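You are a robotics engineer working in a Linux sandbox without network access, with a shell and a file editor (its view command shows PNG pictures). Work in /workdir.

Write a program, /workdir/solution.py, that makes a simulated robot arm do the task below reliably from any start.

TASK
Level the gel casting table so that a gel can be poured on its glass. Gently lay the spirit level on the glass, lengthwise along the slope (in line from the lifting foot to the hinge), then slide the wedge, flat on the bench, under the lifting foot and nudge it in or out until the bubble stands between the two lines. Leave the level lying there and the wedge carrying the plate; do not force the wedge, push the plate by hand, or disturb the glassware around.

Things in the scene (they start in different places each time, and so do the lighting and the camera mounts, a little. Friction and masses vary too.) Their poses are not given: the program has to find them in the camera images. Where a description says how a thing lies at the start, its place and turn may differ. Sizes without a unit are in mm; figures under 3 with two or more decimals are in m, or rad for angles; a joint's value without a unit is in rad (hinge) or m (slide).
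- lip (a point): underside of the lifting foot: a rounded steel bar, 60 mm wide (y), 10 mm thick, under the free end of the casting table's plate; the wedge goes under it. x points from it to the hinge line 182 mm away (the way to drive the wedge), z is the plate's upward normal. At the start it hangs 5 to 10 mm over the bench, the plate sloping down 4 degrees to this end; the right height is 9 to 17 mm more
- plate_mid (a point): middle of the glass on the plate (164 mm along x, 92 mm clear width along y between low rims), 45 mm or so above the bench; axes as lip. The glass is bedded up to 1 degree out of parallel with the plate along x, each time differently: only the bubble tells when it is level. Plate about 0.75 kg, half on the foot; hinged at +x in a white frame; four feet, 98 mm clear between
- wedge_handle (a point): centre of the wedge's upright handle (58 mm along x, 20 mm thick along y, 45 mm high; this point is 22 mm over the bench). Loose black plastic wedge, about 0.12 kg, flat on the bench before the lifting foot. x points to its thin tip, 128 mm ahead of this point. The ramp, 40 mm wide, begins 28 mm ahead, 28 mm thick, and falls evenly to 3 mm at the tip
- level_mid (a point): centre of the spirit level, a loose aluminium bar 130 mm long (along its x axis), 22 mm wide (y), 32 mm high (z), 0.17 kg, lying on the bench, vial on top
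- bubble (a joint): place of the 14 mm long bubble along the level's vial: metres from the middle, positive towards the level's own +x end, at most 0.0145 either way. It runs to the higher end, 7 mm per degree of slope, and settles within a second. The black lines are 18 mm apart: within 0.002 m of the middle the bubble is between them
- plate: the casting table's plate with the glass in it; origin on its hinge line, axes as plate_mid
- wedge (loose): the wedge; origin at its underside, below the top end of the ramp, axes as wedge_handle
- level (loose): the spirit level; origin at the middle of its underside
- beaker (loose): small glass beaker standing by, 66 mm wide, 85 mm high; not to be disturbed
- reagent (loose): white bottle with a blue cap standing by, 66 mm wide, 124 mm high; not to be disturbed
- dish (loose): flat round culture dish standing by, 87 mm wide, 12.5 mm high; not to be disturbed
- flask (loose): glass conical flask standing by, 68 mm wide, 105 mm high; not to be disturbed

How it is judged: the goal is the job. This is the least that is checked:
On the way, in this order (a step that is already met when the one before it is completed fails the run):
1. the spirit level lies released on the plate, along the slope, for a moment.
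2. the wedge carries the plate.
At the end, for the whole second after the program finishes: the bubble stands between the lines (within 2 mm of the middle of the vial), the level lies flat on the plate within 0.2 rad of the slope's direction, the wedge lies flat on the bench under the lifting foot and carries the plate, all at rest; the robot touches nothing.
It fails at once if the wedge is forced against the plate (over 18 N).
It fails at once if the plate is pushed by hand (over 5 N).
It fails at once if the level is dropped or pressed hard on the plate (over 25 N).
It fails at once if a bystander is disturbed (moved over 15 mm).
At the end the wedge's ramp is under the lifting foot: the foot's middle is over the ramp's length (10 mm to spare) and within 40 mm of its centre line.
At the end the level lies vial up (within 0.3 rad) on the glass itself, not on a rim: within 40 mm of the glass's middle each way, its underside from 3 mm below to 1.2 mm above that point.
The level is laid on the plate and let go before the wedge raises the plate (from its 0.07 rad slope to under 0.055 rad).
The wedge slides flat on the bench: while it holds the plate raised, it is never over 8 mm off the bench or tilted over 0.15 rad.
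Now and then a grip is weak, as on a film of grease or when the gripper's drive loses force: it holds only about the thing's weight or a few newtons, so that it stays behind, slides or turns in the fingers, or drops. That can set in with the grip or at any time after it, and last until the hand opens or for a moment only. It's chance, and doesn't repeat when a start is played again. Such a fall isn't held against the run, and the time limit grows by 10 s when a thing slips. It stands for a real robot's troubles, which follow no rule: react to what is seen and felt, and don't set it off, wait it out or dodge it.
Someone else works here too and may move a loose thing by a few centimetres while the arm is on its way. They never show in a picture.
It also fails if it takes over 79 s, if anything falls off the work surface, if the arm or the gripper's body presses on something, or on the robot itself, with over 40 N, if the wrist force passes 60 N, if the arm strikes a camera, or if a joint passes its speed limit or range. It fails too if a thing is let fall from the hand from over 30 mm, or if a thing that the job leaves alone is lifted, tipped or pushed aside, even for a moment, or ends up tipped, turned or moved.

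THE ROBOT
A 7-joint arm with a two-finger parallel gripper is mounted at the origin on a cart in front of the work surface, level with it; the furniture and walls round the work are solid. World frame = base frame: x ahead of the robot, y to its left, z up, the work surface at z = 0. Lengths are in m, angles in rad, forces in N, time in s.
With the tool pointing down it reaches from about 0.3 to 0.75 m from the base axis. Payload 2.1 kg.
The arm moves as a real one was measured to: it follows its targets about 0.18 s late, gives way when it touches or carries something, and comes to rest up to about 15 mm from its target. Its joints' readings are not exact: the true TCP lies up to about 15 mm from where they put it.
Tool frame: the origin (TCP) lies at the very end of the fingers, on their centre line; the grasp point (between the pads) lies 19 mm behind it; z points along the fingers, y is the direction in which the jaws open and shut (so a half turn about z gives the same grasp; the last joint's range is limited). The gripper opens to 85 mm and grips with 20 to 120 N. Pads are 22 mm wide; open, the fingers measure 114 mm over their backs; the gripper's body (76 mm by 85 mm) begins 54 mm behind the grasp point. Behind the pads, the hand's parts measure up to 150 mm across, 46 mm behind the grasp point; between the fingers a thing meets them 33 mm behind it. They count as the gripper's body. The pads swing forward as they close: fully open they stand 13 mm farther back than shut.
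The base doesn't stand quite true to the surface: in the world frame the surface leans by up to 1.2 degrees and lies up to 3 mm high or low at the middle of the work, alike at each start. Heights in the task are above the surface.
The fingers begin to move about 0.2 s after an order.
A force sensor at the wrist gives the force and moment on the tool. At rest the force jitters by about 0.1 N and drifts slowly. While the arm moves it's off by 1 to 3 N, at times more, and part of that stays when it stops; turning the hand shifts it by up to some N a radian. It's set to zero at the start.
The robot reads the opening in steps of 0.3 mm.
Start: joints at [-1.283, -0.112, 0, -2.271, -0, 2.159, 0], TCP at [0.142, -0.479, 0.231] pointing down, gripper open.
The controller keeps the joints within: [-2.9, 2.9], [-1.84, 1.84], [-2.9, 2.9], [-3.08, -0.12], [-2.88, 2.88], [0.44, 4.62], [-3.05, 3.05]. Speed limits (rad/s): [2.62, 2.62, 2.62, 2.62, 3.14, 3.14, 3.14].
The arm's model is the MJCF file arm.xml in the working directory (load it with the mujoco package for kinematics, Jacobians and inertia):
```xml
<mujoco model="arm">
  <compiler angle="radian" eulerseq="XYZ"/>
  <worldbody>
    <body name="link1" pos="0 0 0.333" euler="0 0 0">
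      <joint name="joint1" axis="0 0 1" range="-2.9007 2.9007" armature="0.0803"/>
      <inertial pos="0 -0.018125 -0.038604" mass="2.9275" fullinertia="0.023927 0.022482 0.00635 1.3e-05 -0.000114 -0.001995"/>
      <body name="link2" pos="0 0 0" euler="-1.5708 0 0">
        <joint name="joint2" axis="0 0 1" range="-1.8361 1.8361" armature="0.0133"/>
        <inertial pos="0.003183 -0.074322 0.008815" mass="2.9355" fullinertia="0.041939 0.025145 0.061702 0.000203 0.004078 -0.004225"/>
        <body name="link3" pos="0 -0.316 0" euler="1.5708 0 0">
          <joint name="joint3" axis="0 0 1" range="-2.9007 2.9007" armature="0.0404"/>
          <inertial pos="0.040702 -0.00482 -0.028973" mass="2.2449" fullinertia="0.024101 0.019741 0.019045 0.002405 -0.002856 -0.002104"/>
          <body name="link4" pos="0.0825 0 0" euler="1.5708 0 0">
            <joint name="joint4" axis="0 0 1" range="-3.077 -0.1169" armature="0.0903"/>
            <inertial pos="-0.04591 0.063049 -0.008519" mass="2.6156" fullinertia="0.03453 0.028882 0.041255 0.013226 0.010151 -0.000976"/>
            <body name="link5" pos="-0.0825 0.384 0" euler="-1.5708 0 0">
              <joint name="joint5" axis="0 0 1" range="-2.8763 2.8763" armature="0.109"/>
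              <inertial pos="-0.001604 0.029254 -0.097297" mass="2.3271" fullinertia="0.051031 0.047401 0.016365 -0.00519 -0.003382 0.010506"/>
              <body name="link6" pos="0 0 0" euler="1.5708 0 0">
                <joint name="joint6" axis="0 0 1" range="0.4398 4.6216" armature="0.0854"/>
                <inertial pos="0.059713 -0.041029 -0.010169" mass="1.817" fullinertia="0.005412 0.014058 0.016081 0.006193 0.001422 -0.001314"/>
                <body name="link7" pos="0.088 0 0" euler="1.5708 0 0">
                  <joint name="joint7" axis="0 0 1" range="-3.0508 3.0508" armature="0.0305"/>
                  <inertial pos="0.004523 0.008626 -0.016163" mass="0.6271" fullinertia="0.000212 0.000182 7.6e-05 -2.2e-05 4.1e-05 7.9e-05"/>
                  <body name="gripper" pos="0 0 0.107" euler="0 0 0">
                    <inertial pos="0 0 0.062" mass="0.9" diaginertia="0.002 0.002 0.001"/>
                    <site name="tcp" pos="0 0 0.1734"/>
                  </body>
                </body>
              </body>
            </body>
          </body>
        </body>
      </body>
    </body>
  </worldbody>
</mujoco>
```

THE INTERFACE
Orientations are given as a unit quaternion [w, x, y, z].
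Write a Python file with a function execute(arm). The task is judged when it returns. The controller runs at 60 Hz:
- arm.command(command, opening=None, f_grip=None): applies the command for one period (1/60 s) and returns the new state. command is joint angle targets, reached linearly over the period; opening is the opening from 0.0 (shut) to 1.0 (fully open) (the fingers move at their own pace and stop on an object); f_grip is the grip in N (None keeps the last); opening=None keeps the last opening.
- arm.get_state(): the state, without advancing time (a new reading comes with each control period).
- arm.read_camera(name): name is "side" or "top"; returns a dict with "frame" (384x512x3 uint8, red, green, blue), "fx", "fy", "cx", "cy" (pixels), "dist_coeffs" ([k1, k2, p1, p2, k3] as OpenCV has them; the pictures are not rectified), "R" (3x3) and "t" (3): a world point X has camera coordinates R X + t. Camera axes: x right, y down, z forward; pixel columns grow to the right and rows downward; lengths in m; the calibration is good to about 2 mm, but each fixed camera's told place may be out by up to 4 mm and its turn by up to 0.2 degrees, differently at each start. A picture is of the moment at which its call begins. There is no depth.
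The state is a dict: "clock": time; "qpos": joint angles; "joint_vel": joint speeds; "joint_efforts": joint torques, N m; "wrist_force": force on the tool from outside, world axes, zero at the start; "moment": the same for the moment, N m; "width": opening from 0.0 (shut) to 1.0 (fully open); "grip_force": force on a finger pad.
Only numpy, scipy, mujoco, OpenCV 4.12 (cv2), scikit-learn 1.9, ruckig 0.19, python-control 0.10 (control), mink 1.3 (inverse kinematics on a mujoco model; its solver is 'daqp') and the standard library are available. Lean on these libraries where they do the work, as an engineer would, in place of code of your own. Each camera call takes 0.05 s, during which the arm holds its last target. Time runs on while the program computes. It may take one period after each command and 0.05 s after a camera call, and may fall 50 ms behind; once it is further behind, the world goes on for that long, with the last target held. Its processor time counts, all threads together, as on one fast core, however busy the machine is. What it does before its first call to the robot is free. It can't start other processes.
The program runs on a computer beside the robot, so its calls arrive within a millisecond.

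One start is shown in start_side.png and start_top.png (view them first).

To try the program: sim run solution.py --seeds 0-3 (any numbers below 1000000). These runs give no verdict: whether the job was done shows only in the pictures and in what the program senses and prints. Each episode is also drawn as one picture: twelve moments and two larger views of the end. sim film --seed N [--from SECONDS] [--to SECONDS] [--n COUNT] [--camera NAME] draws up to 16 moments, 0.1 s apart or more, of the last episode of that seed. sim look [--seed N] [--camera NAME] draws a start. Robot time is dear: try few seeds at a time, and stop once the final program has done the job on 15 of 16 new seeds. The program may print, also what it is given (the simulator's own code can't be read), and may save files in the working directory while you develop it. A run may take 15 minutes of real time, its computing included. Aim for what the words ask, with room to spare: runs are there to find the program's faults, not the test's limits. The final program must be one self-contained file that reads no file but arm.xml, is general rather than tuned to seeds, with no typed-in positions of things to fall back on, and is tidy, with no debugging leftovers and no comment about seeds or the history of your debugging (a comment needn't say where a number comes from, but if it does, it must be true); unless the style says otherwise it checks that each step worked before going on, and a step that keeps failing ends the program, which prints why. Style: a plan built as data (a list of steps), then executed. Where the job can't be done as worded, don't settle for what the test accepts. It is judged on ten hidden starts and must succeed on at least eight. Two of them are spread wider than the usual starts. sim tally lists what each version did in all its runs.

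View /workdir/start_side.png

View /workdir/start_top.png

```bash
cd /workdir; ls -la; sim --help; sim run --help; sim look --help; sim film --help; nproc
```

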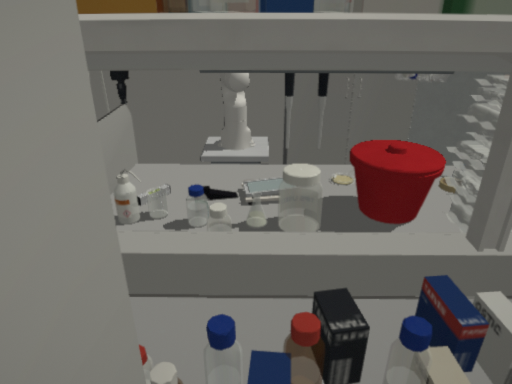

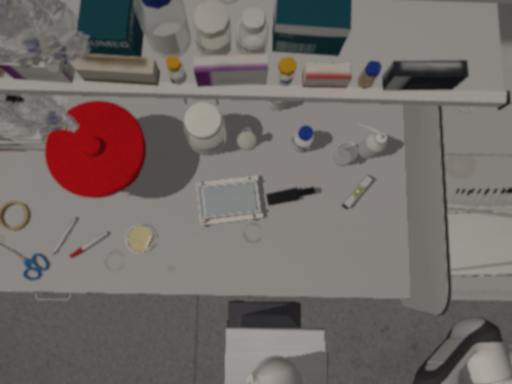

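```text
total 400
drwxr-xr-x  3 agent agent   4096 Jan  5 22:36 .
drwxr-xr-x 23 root  root    4096 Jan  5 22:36 ..
-rw-r--r--  1 agent agent   2522 Jan  1  1970 arm.xml
drwxr-xr-x  2 agent agent   4096 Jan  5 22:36 pics
-rw-r--r--  1 agent agent 193292 Jan  1  1970 start_side.png
-rw-r--r--  1 agent agent 196305 Jan  1  1970 start_top.png
usage: sim [-h] {run,look,film,tally} ...

positional arguments:
  {run,look,film,tally}

options:
  -h, --help            show this help message and exit
usage: sim run [-h] [--seeds SEEDS] [--film] program

positional arguments:
  program

options:
  -h, --help     show this help message and exit
  --seeds SEEDS
  --film
usage: sim look [-h] [--seed SEED] [--camera CAMERA]

options:
  -h, --help       show this help message and exit
  --seed SEED
  --camera CAMERA
usage: sim film [-h] [--seed SEED] [--from START] [--to STOP] [--n N]
                [--camera CAMERA]

options:
  -h, --help       show this help message and exit
  --seed SEED
  --from START
  --to STOP
  --n N
  --camera CAMERA
4
```

```bash
cd /workdir; mkdir -p dev; cat > dev/grab.py <<'E'
import numpy as np, pickle, time, os
def execute(arm):
    d={n:[arm.read_camera(n) for _ in range(4)] for n in ("top","side")}
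    d['s']=arm.get_state()
    k=int(abs(d['top'][0]['t'][0])*1e6)
    pickle.dump(d,open(f'g_{k}.pkl','wb'))
    print(k,d['s'])
    for n in ("top","side"):
        c=d[n][0]; R=np.array(c['R']);print(n,{k:v for k,v in c.items() if k!='frame'}, -R.T@c['t'])
E
sim run dev/grab.py --seeds 0-3; ls . pics; sim look --seed 5; sim tally
```

```bash
cd /workdir; python3 -c "
import cv2,numpy as np
a=cv2.imread('start_top.png')[150:260,185:395];b=cv2.imread('start_side.png')[150:240,105:315]
cv2.imwrite('dev/v.png',np.vstack([cv2.resize(x,None,fx=6,fy=6,interpolation=cv2.INTER_CUBIC) for x in (a,b)]))"
```

View /workdir/dev/v.png

```text
seed 0: ran (1.7 s)
  peaks (forces smoothed over 0.04 s; joint_speed as a share of its limit): {'wrist_N': 0.07, 'joint_speed': 0.0}
  printed:
    110396 {'clock': 0.4, 'qpos': array([-1.28298204e+00, -1.12617831e-01,  9.10616110e-06, -2.27001849e+00,
           -7.27378411e-06,  2.15901730e+00,  4.29978105e-06]), 'joint_vel': array([ 0.00040548, -0.00051561, -0.00026815,  0.00082812,  0.00130952,
           -0.00018232, -0.00081388]), 'joint_efforts': array([  0.16488761, -26.8661694 ,   0.05361216,  22.53875494,
             0.66583084,   2.31270766,   0.12254507]), 'wrist_force': array([ 0.03365756,  0.01180035, -0.00409124]), 'moment': array([ 0.00041155,  0.00716783, -0.00666403]), 'grip_force': 0.0, 'width': 1.0008196721311475}
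    top {'fx': 449.7797756465088, 'fy': 449.7797756465088, 'cx': 252.52279198318104, 'cy': 186.94836301957022, 'dist_coeffs': array([-0.00381862,  0.        ,  0.        ,  0.        ,  0.        ]), 'R': array([[ 0.00403866, -0.99990054,  0.01351314],
           [-0.98446091, -0.00634794, -0.17548906],
           [ 0.17555739, -0.01259441, -0.98438863]]), 't': array([0.11039644, 0.60281523, 1.39016208])} [0.34894896 0.13172037 1.47275543]
    side {'fx': 378.0838327365435, 'fy': 378.0838327365435, 'cx': 254.2721474201256, 'cy': 189.16776199654248, 'dist_coeffs': array([-0.03216846,  0.        ,  0.        ,  0.        ,  0.        ]), 'R': array([[-0.02275635,  0.99941203, -0.02564658],
           [ 0.41209713, -0.01399527, -0.91103243],
           [-0.9108557 , -0.03130066, -0.41153635]]), 't': array([-0.06845094, -0.1784676 ,  1.87040736])} [1.77565949 0.12445797 0.60539531]
seed 1: ran (1.7 s)
  peaks (forces smoothed over 0.04 s; joint_speed as a share of its limit): {'wrist_N': 0.07, 'joint_speed': 0.0}
  printed:
    104319 {'clock': 0.4, 'qpos': array([-1.28300020e+00, -1.12634745e-01,  1.88485313e-05, -2.26999623e+00,
           -1.14243391e-05,  2.15903865e+00, -2.91655798e-05]), 'joint_vel': array([ 0.00052528, -0.00070883,  0.00046511, -0.00015013,  0.00040729,
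            0.0001594 , -0.00039467]), 'joint_efforts': array([  0.16052446, -26.85986445,   0.0581804 ,  22.54367746,
             0.66103249,   2.31513518,   0.12346075]), 'wrist_force': array([ 0.12908164, -0.01546592, -0.06672782]), 'moment': array([ 0.00592472, -0.00560939,  0.0034695 ]), 'grip_force': 0.0, 'width': 1.0008196721311475}
    top {'fx': 449.7797756465088, 'fy': 449.7797756465088, 'cx': 252.52279198318104, 'cy': 186.94836301957022, 'dist_coeffs': array([-0.00381862,  0.        ,  0.        ,  0.        ,  0.        ]), 'R': array([[-0.01913448, -0.99969863,  0.01537942],
           [-0.98801154,  0.01654948, -0.15349045],
           [ 0.15318967, -0.018132  , -0.98803044]]), 't': array([0.10431926, 0.5706183 , 1.40076773])} [0.35119041 0.1202431  1.46998125]
    side {'fx': 378.0838327365435, 'fy': 378.0838327365435, 'cx': 254.2721474201256, 'cy': 189.16776199654248, 'dist_coeffs': array([-0.03216846,  0.        ,  0.        ,  0.        ,  0.        ]), 'R': array([[-0.031884  ,  0.99927347, -0.02087918],
           [ 0.43136818, -0.00508635, -0.90216164],
           [-0.90161239, -0.03777113, -0.43089261]]), 't': array([-0.05952592, -0.20611185,  1.89243307])} [1.79325327 0.12991366 0.62824637]
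seed 2: ran (1.7 s)
  peaks (forces smoothed over 0.04 s; joint_speed as a share of its limit): {'wrist_N': 0.07, 'joint_speed': 0.0}
  printed:
    117642 {'clock': 0.4, 'qpos': array([-1.28300850e+00, -1.12634388e-01,  1.18675450e-05, -2.26999864e+00,
            2.15000453e-05,  2.15901794e+00, -4.36362300e-06]), 'joint_vel': array([ 0.00099204, -0.00027146,  0.00102806, -0.00024641,  0.00024994,
            0.00020634, -0.00059356]), 'joint_efforts': array([  0.16280145, -26.86040242,   0.05800426,  22.53997559,
             0.66326382,   2.3102102 ,   0.11878653]), 'wrist_force': array([ 0.10773372, -0.08389271, -0.04954338]), 'moment': array([0.00690531, 0.01142858, 0.00765613]), 'grip_force': 0.0, 'width': 1.0008196721311475}
    top {'fx': 449.7797756465088, 'fy': 449.7797756465088, 'cx': 252.52279198318104, 'cy': 186.94836301957022, 'dist_coeffs': array([-0.00381862,  0.        ,  0.        ,  0.        ,  0.        ]), 'R': array([[-0.02872966, -0.99957937,  0.00396193],
           [-0.98491451,  0.0276311 , -0.17082134],
           [ 0.17064001, -0.0088098 , -0.98529405]]), 't': array([0.1176427 , 0.58324662, 1.4184273 ])} [0.33578744 0.11397353 1.49673286]
    side {'fx': 378.0838327365435, 'fy': 378.0838327365435, 'cx': 254.2721474201256, 'cy': 189.16776199654248, 'dist_coeffs': array([-0.03216846,  0.        ,  0.        ,  0.        ,  0.        ]), 'R': array([[-0.0022749 ,  0.99965039, -0.02634259],
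           [ 0.42159521, -0.02292833, -0.90649422],
           [-0.90678129, -0.01316809, -0.42139565]]), 't': array([-0.10302498, -0.1903158 ,  1.89435074])} [1.79776366 0.12357033 0.62303705]
seed 3: ran (1.7 s)
  peaks (forces smoothed over 0.04 s; joint_speed as a share of its limit): {'wrist_N': 0.07, 'joint_speed': 0.0}
  printed:
    109011 {'clock': 0.4, 'qpos': array([-1.28301094e+00, -1.12622134e-01,  6.51530649e-06, -2.27000135e+00,
           -2.80398479e-05,  2.15906136e+00,  7.81840200e-06]), 'joint_vel': array([ 8.40847474e-05, -2.22603304e-04, -9.83447519e-04,  8.06958417e-04,
           -8.03204978e-04, -5.50760832e-04, -7.74350705e-04]), 'joint_efforts': array([  0.16505432, -26.85832916,   0.0679432 ,  22.53713888,
             0.66761175,   2.31822359,   0.1186307 ]), 'wrist_force': array([-0.0007951 , -0.07806543, -0.04596902]), 'moment': array([-0.02050707, -0.00192384,  0.00288701]), 'grip_force': 0.0, 'width': 1.0008196721311475}
    top {'fx': 449.7797756465088, 'fy': 449.7797756465088, 'cx': 252.52279198318104, 'cy': 186.94836301957022, 'dist_coeffs': array([-0.00381862,  0.        ,  0.        ,  0.        ,  0.        ]), 'R': array([[-0.01242377, -0.99990577,  0.0058393 ],
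           [-0.98709012,  0.01133153, -0.1597645 ],
           [ 0.15968328, -0.00774879, -0.98713789]]), 't': array([0.10901138, 0.58381124, 1.41763065])} [0.35125673 0.11337055 1.49203269]
    side {'fx': 378.0838327365435, 'fy': 378.0838327365435, 'cx': 254.2721474201256, 'cy': 189.16776199654248, 'dist_coeffs': array([-0.03216846,  0.        ,  0.        ,  0.        ,  0.        ]), 'R': array([[-0.01383099,  0.99985401,  0.01003282],
           [ 0.43521888,  0.01505324, -0.90019883],
           [-0.90021844, -0.00808417, -0.43536354]]), 't': array([-0.10182297, -0.21681692,  1.86888524])} [1.77535945 0.12018028 0.61948774]
4 run
.:
arm.xml
dev
g_104319.pkl
g_109011.pkl
g_110396.pkl
g_117642.pkl
pics
start_side.png
start_top.png

pics:
picture: /workdir/pics/look_1.png
version 1, dev/grab.py: 4 runs, on seeds 0-3; peak wrist force 0 N, highest fall 0 mm, largest shift of a thing to be left alone 0 mm
The program as it stands hasn't run.
```

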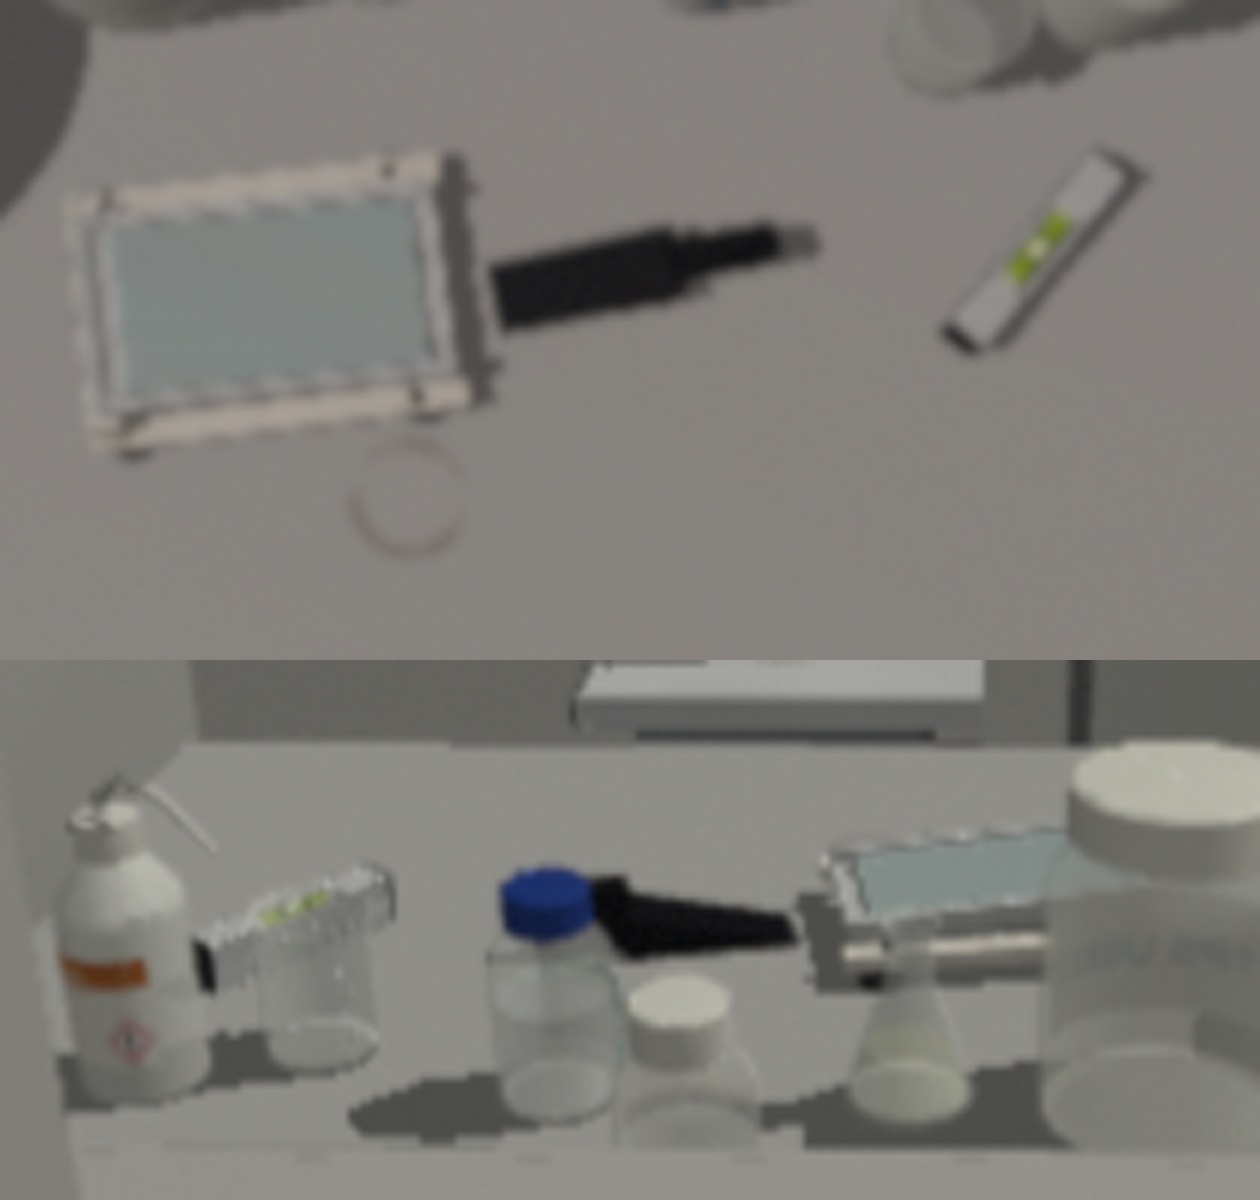

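```bash
cd /workdir; mv g_*.pkl dev/; for s in $(seq 10 33); do sim look --seed $s --camera top; done; python3 -c "
import cv2,glob
for f in sorted(glob.glob('pics/*'))[:3]: print(f,cv2.imread(f).shape)"; sim tally
```

View /workdir/pics/look_1.png

```text
picture: /workdir/pics/look_2.png
picture: /workdir/pics/look_3.png
picture: /workdir/pics/look_4.png
picture: /workdir/pics/look_5.png
picture: /workdir/pics/look_6.png
picture: /workdir/pics/look_7.png
picture: /workdir/pics/look_8.png
picture: /workdir/pics/look_9.png
picture: /workdir/pics/look_10.png
picture: /workdir/pics/look_11.png
picture: /workdir/pics/look_12.png
picture: /workdir/pics/look_13.png
picture: /workdir/pics/look_14.png
picture: /workdir/pics/look_15.png
picture: /workdir/pics/look_16.png
picture: /workdir/pics/look_17.png
picture: /workdir/pics/look_18.png
picture: /workdir/pics/look_19.png
picture: /workdir/pics/look_20.png
picture: /workdir/pics/look_21.png
picture: /workdir/pics/look_22.png
picture: /workdir/pics/look_23.png
picture: /workdir/pics/look_24.png
picture: /workdir/pics/look_25.png
pics/look_1.png (384, 512, 3)
pics/look_10.png (384, 512, 3)
pics/look_11.png (384, 512, 3)
version 1, dev/grab.py: 4 runs, on seeds 0-3; peak wrist force 0 N, highest fall 0 mm, largest shift of a thing to be left alone 0 mm
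The program as it stands hasn't run.
```

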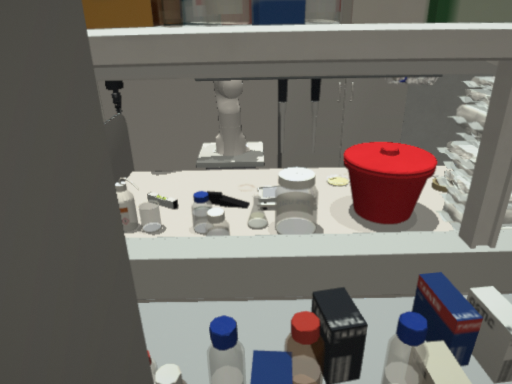

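```bash
cd /workdir; python3 -c "
import cv2,numpy as np
ims=[cv2.resize(cv2.imread(f'pics/look_{i}.png')[90:300,120:430],None,fx=1.4,fy=1.4,interpolation=cv2.INTER_CUBIC) for i in range(2,26)]
cv2.imwrite('dev/v.png',np.vstack([np.hstack(ims[i:i+4]) for i in range(0,24,4)]))"
```

View /workdir/dev/v.png

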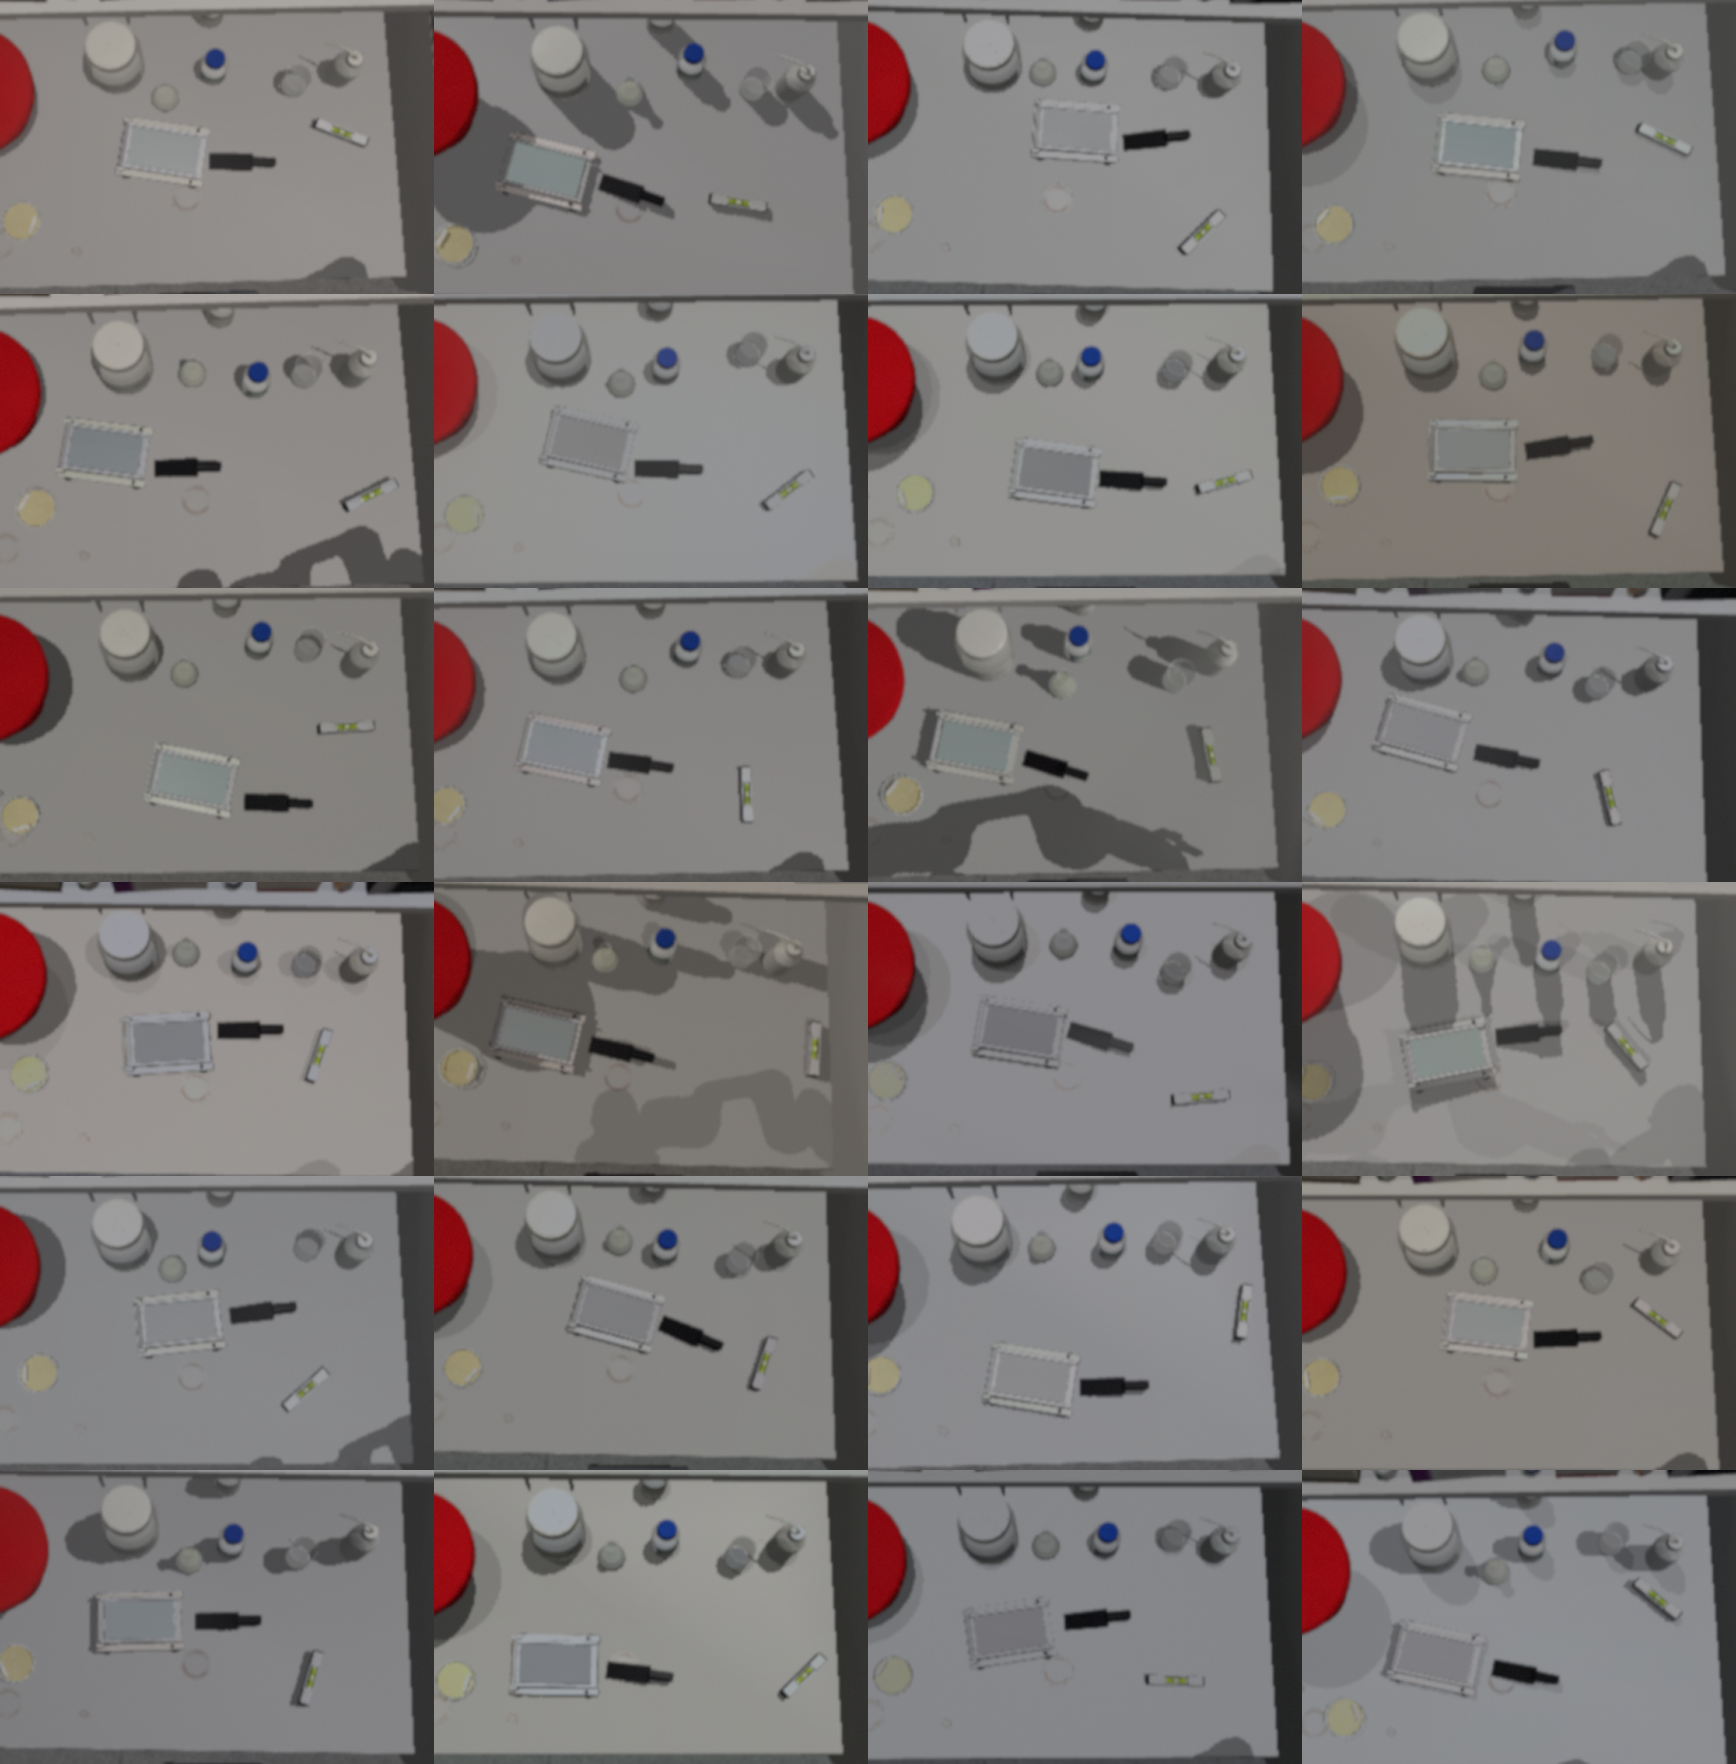

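```bash
cd /workdir; cat > dev/z.py <<'E'
import cv2,numpy as np,pickle,glob
rows=[]
for f in sorted(glob.glob('dev/g_*.pkl')):
    d=pickle.load(open(f,'rb'))
    F=np.array([c['frame'] for c in d['top']]).astype(float); print(F.std(0,ddof=1)[150:280,150:400].mean())
    a=F.mean(0); g=(a[...,1]-a[...,2])-np.abs(a[...,1]-a[...,0])*0.3; g[:140]=0; g[:,:280]=0
    y,x=np.unravel_index(cv2.GaussianBlur(g,(0,0),3).argmax(),g.shape)
    rows.append(cv2.resize(np.clip(a[y-22:y+22,x-22:x+22,::-1]*1.4,0,255),None,fx=10,fy=10,interpolation=cv2.INTER_NEAREST))
cv2.imwrite('dev/v.png',np.vstack([np.hstack(rows[:2]),np.hstack(rows[2:])]))
E
python3 dev/z.py
```

View /workdir/dev/v.png

```text
0.35892413160741654
0.3526544427207595
0.36497064016330555
0.3573334962209101
[ WARN:0@0.203] global loadsave.cpp:1063 imwrite_ Unsupported depth image for selected encoder is fallbacked to CV_8U.
```

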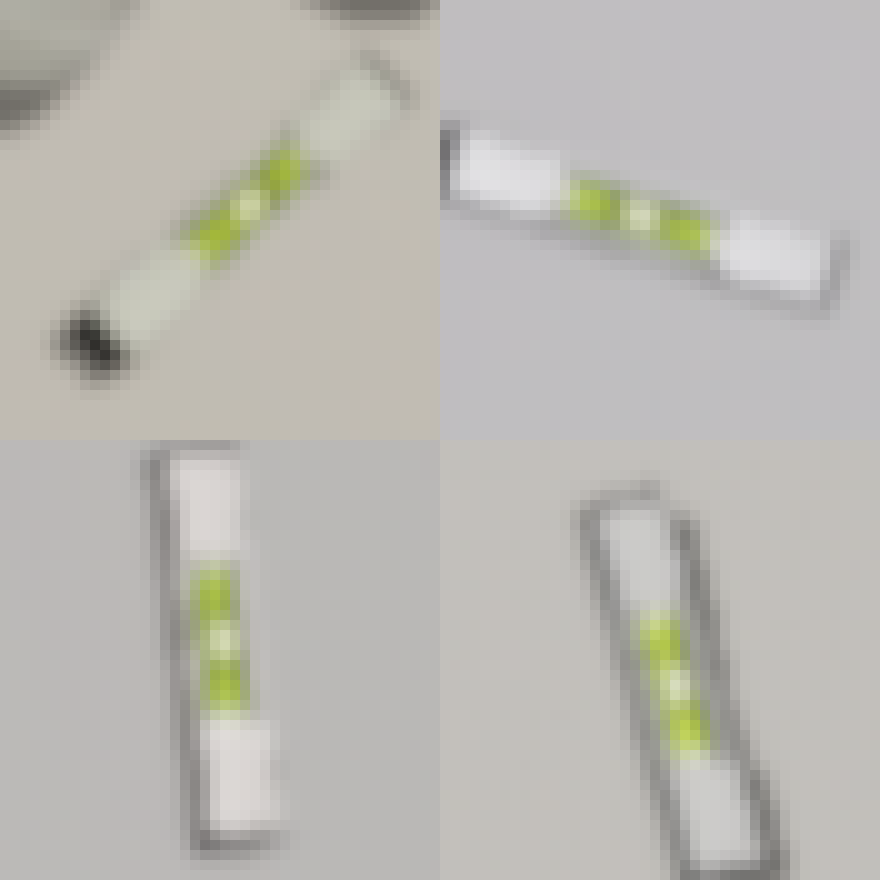

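```bash
cd /workdir; mkdir -p dev/looks; for i in $(seq 2 25); do cp pics/look_$i.png dev/looks/t$((i+8)).png; done
for s in $(seq 34 129); do f=$(sim look --seed $s --camera top | cut -d' ' -f2); cp $f dev/looks/t$s.png; done
cat > dev/u.py <<'E'
import cv2,numpy as np,pickle,glob
def proj(c,X):
    P=np.asarray(X,float)@c['R'].T+c['t']; n=P[...,:2]/P[...,2:]; r2=(n**2).sum(-1,keepdims=True)
    return n*(1+c['dist_coeffs'][0]*r2)*[c['fx'],c['fy']]+[c['cx'],c['cy']]
def ray(c,uv):
    n=(np.array(uv,float)-[c['cx'],c['cy']])/c['fx']; n=n/(1+c['dist_coeffs'][0]*(n@n)); return -c['R'].T@c['t'],c['R'].T@np.r_[n,1]
def back(c,uv,z):
    o,d=ray(c,uv); return o+d*(z-o[2])/d[2]
G=[pickle.load(open(f'/workdir/dev/g_{k}.pkl','rb')) for k in (110396,104319,117642,109011)]
E
cat > dev/z.py <<'E'
from u import *
np.set_printoptions(linewidth=250,precision=2,suppress=True)
out=[]
for n,box in (('top',(330,60,512,340)),('side',(60,50,242,330))):
  for d in G[:2]:
    c=d[n][0]; im=cv2.resize(c['frame'][...,::-1],None,fx=3,fy=3,interpolation=cv2.INTER_CUBIC); im=cv2.convertScaleAbs(im,alpha=1.4)
    for x in np.arange(.2,.9,.1):
        for y in np.arange(-.5,.2,.1):
            p=(proj(c,[x,y,0])*3+1).astype(int); cv2.circle(im,tuple(map(int,p)),2,(0,0,255) if abs(y+.4)>.01 else (255,0,0),-1)
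    out.append(im[box[1]*3:box[3]*3,box[0]*3:box[2]*3])
cv2.imwrite('v.png',np.hstack(out[:3]))
for d in G:
    a=np.mean([c['frame'] for c in d['top']],0).mean(2)
    m=(a<55).astype(np.uint8); m[:160]=0;m[270:]=0;m[:,:200]=0;m[:,370:]=0
    n,l,s,ce=cv2.connectedComponentsWithStats(m); i=1+s[1:,4].argmax(); x,y,w,h,_=s[i]
    P=a[y-5:y+h+5,x+3:x+28]; P=np.clip((P[0]-P)/(P[0]-P.min(0)),0,1); print(P.sum(0)); print((P*np.arange(len(P))[:,None]).sum(0)/P.sum(0))
E
cd dev; python3 z.py
```

View /workdir/dev/v.png

```text
[12.32 12.74 12.82 12.81 12.76 12.98 13.13 13.06 13.35 13.37 13.3  13.24 13.06 13.15 13.36 13.64 13.63 13.6  13.51 13.42 13.4  13.15 12.99 12.67 11.93]
[23.75 23.48 23.04 22.56 22.06 21.6  21.27 20.97 20.49 19.96 19.48 18.98 18.53 18.08 17.73 17.38 16.98 16.54 15.99 15.55 15.14 14.59 14.09 13.89 14.  ]
[11.48 11.45 11.7  11.88 12.15 12.29 12.11 11.94 11.97 11.96 12.11 12.13 12.22 12.14 12.05 12.14 12.2  12.29 12.31 12.55 12.61 12.44 12.55 12.63 12.73]
[14.68 14.5  14.37 14.22 14.14 14.09 13.87 13.56 13.26 13.07 12.97 12.85 12.74 12.55 12.27 12.08 11.97 11.85 11.72 11.55 11.34 11.14 11.02 10.89 10.7 ]
[13.41 13.59 12.22 10.71 10.35 10.2   9.84  9.65  9.66  9.21  8.62  8.31  8.37  8.35  8.28  8.17  8.    7.89  7.58  6.93  6.38  6.3   6.38  6.06  5.55]
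[13.3  12.99 12.75 12.78 12.65 12.41 12.09 11.76 11.41 10.92 10.32  9.76  9.36  9.05  8.69  8.3   7.96  7.76  7.8   8.02  8.25  8.38  8.42  8.32  8.2 ]
[11.44 11.52 11.58 11.61 11.62 11.64 11.83 11.89 11.92 11.99 12.14 12.16 11.95 11.92 11.93 12.12 12.31 12.31 12.21 12.21 12.22 12.49 12.45 12.45 12.47]
[15.07 14.76 14.59 14.48 14.32 14.17 13.88 13.61 13.48 13.39 13.24 13.02 12.8  12.59 12.43 12.24 12.09 11.95 11.75 11.53 11.33 11.19 11.05 10.89 10.7 ]
```

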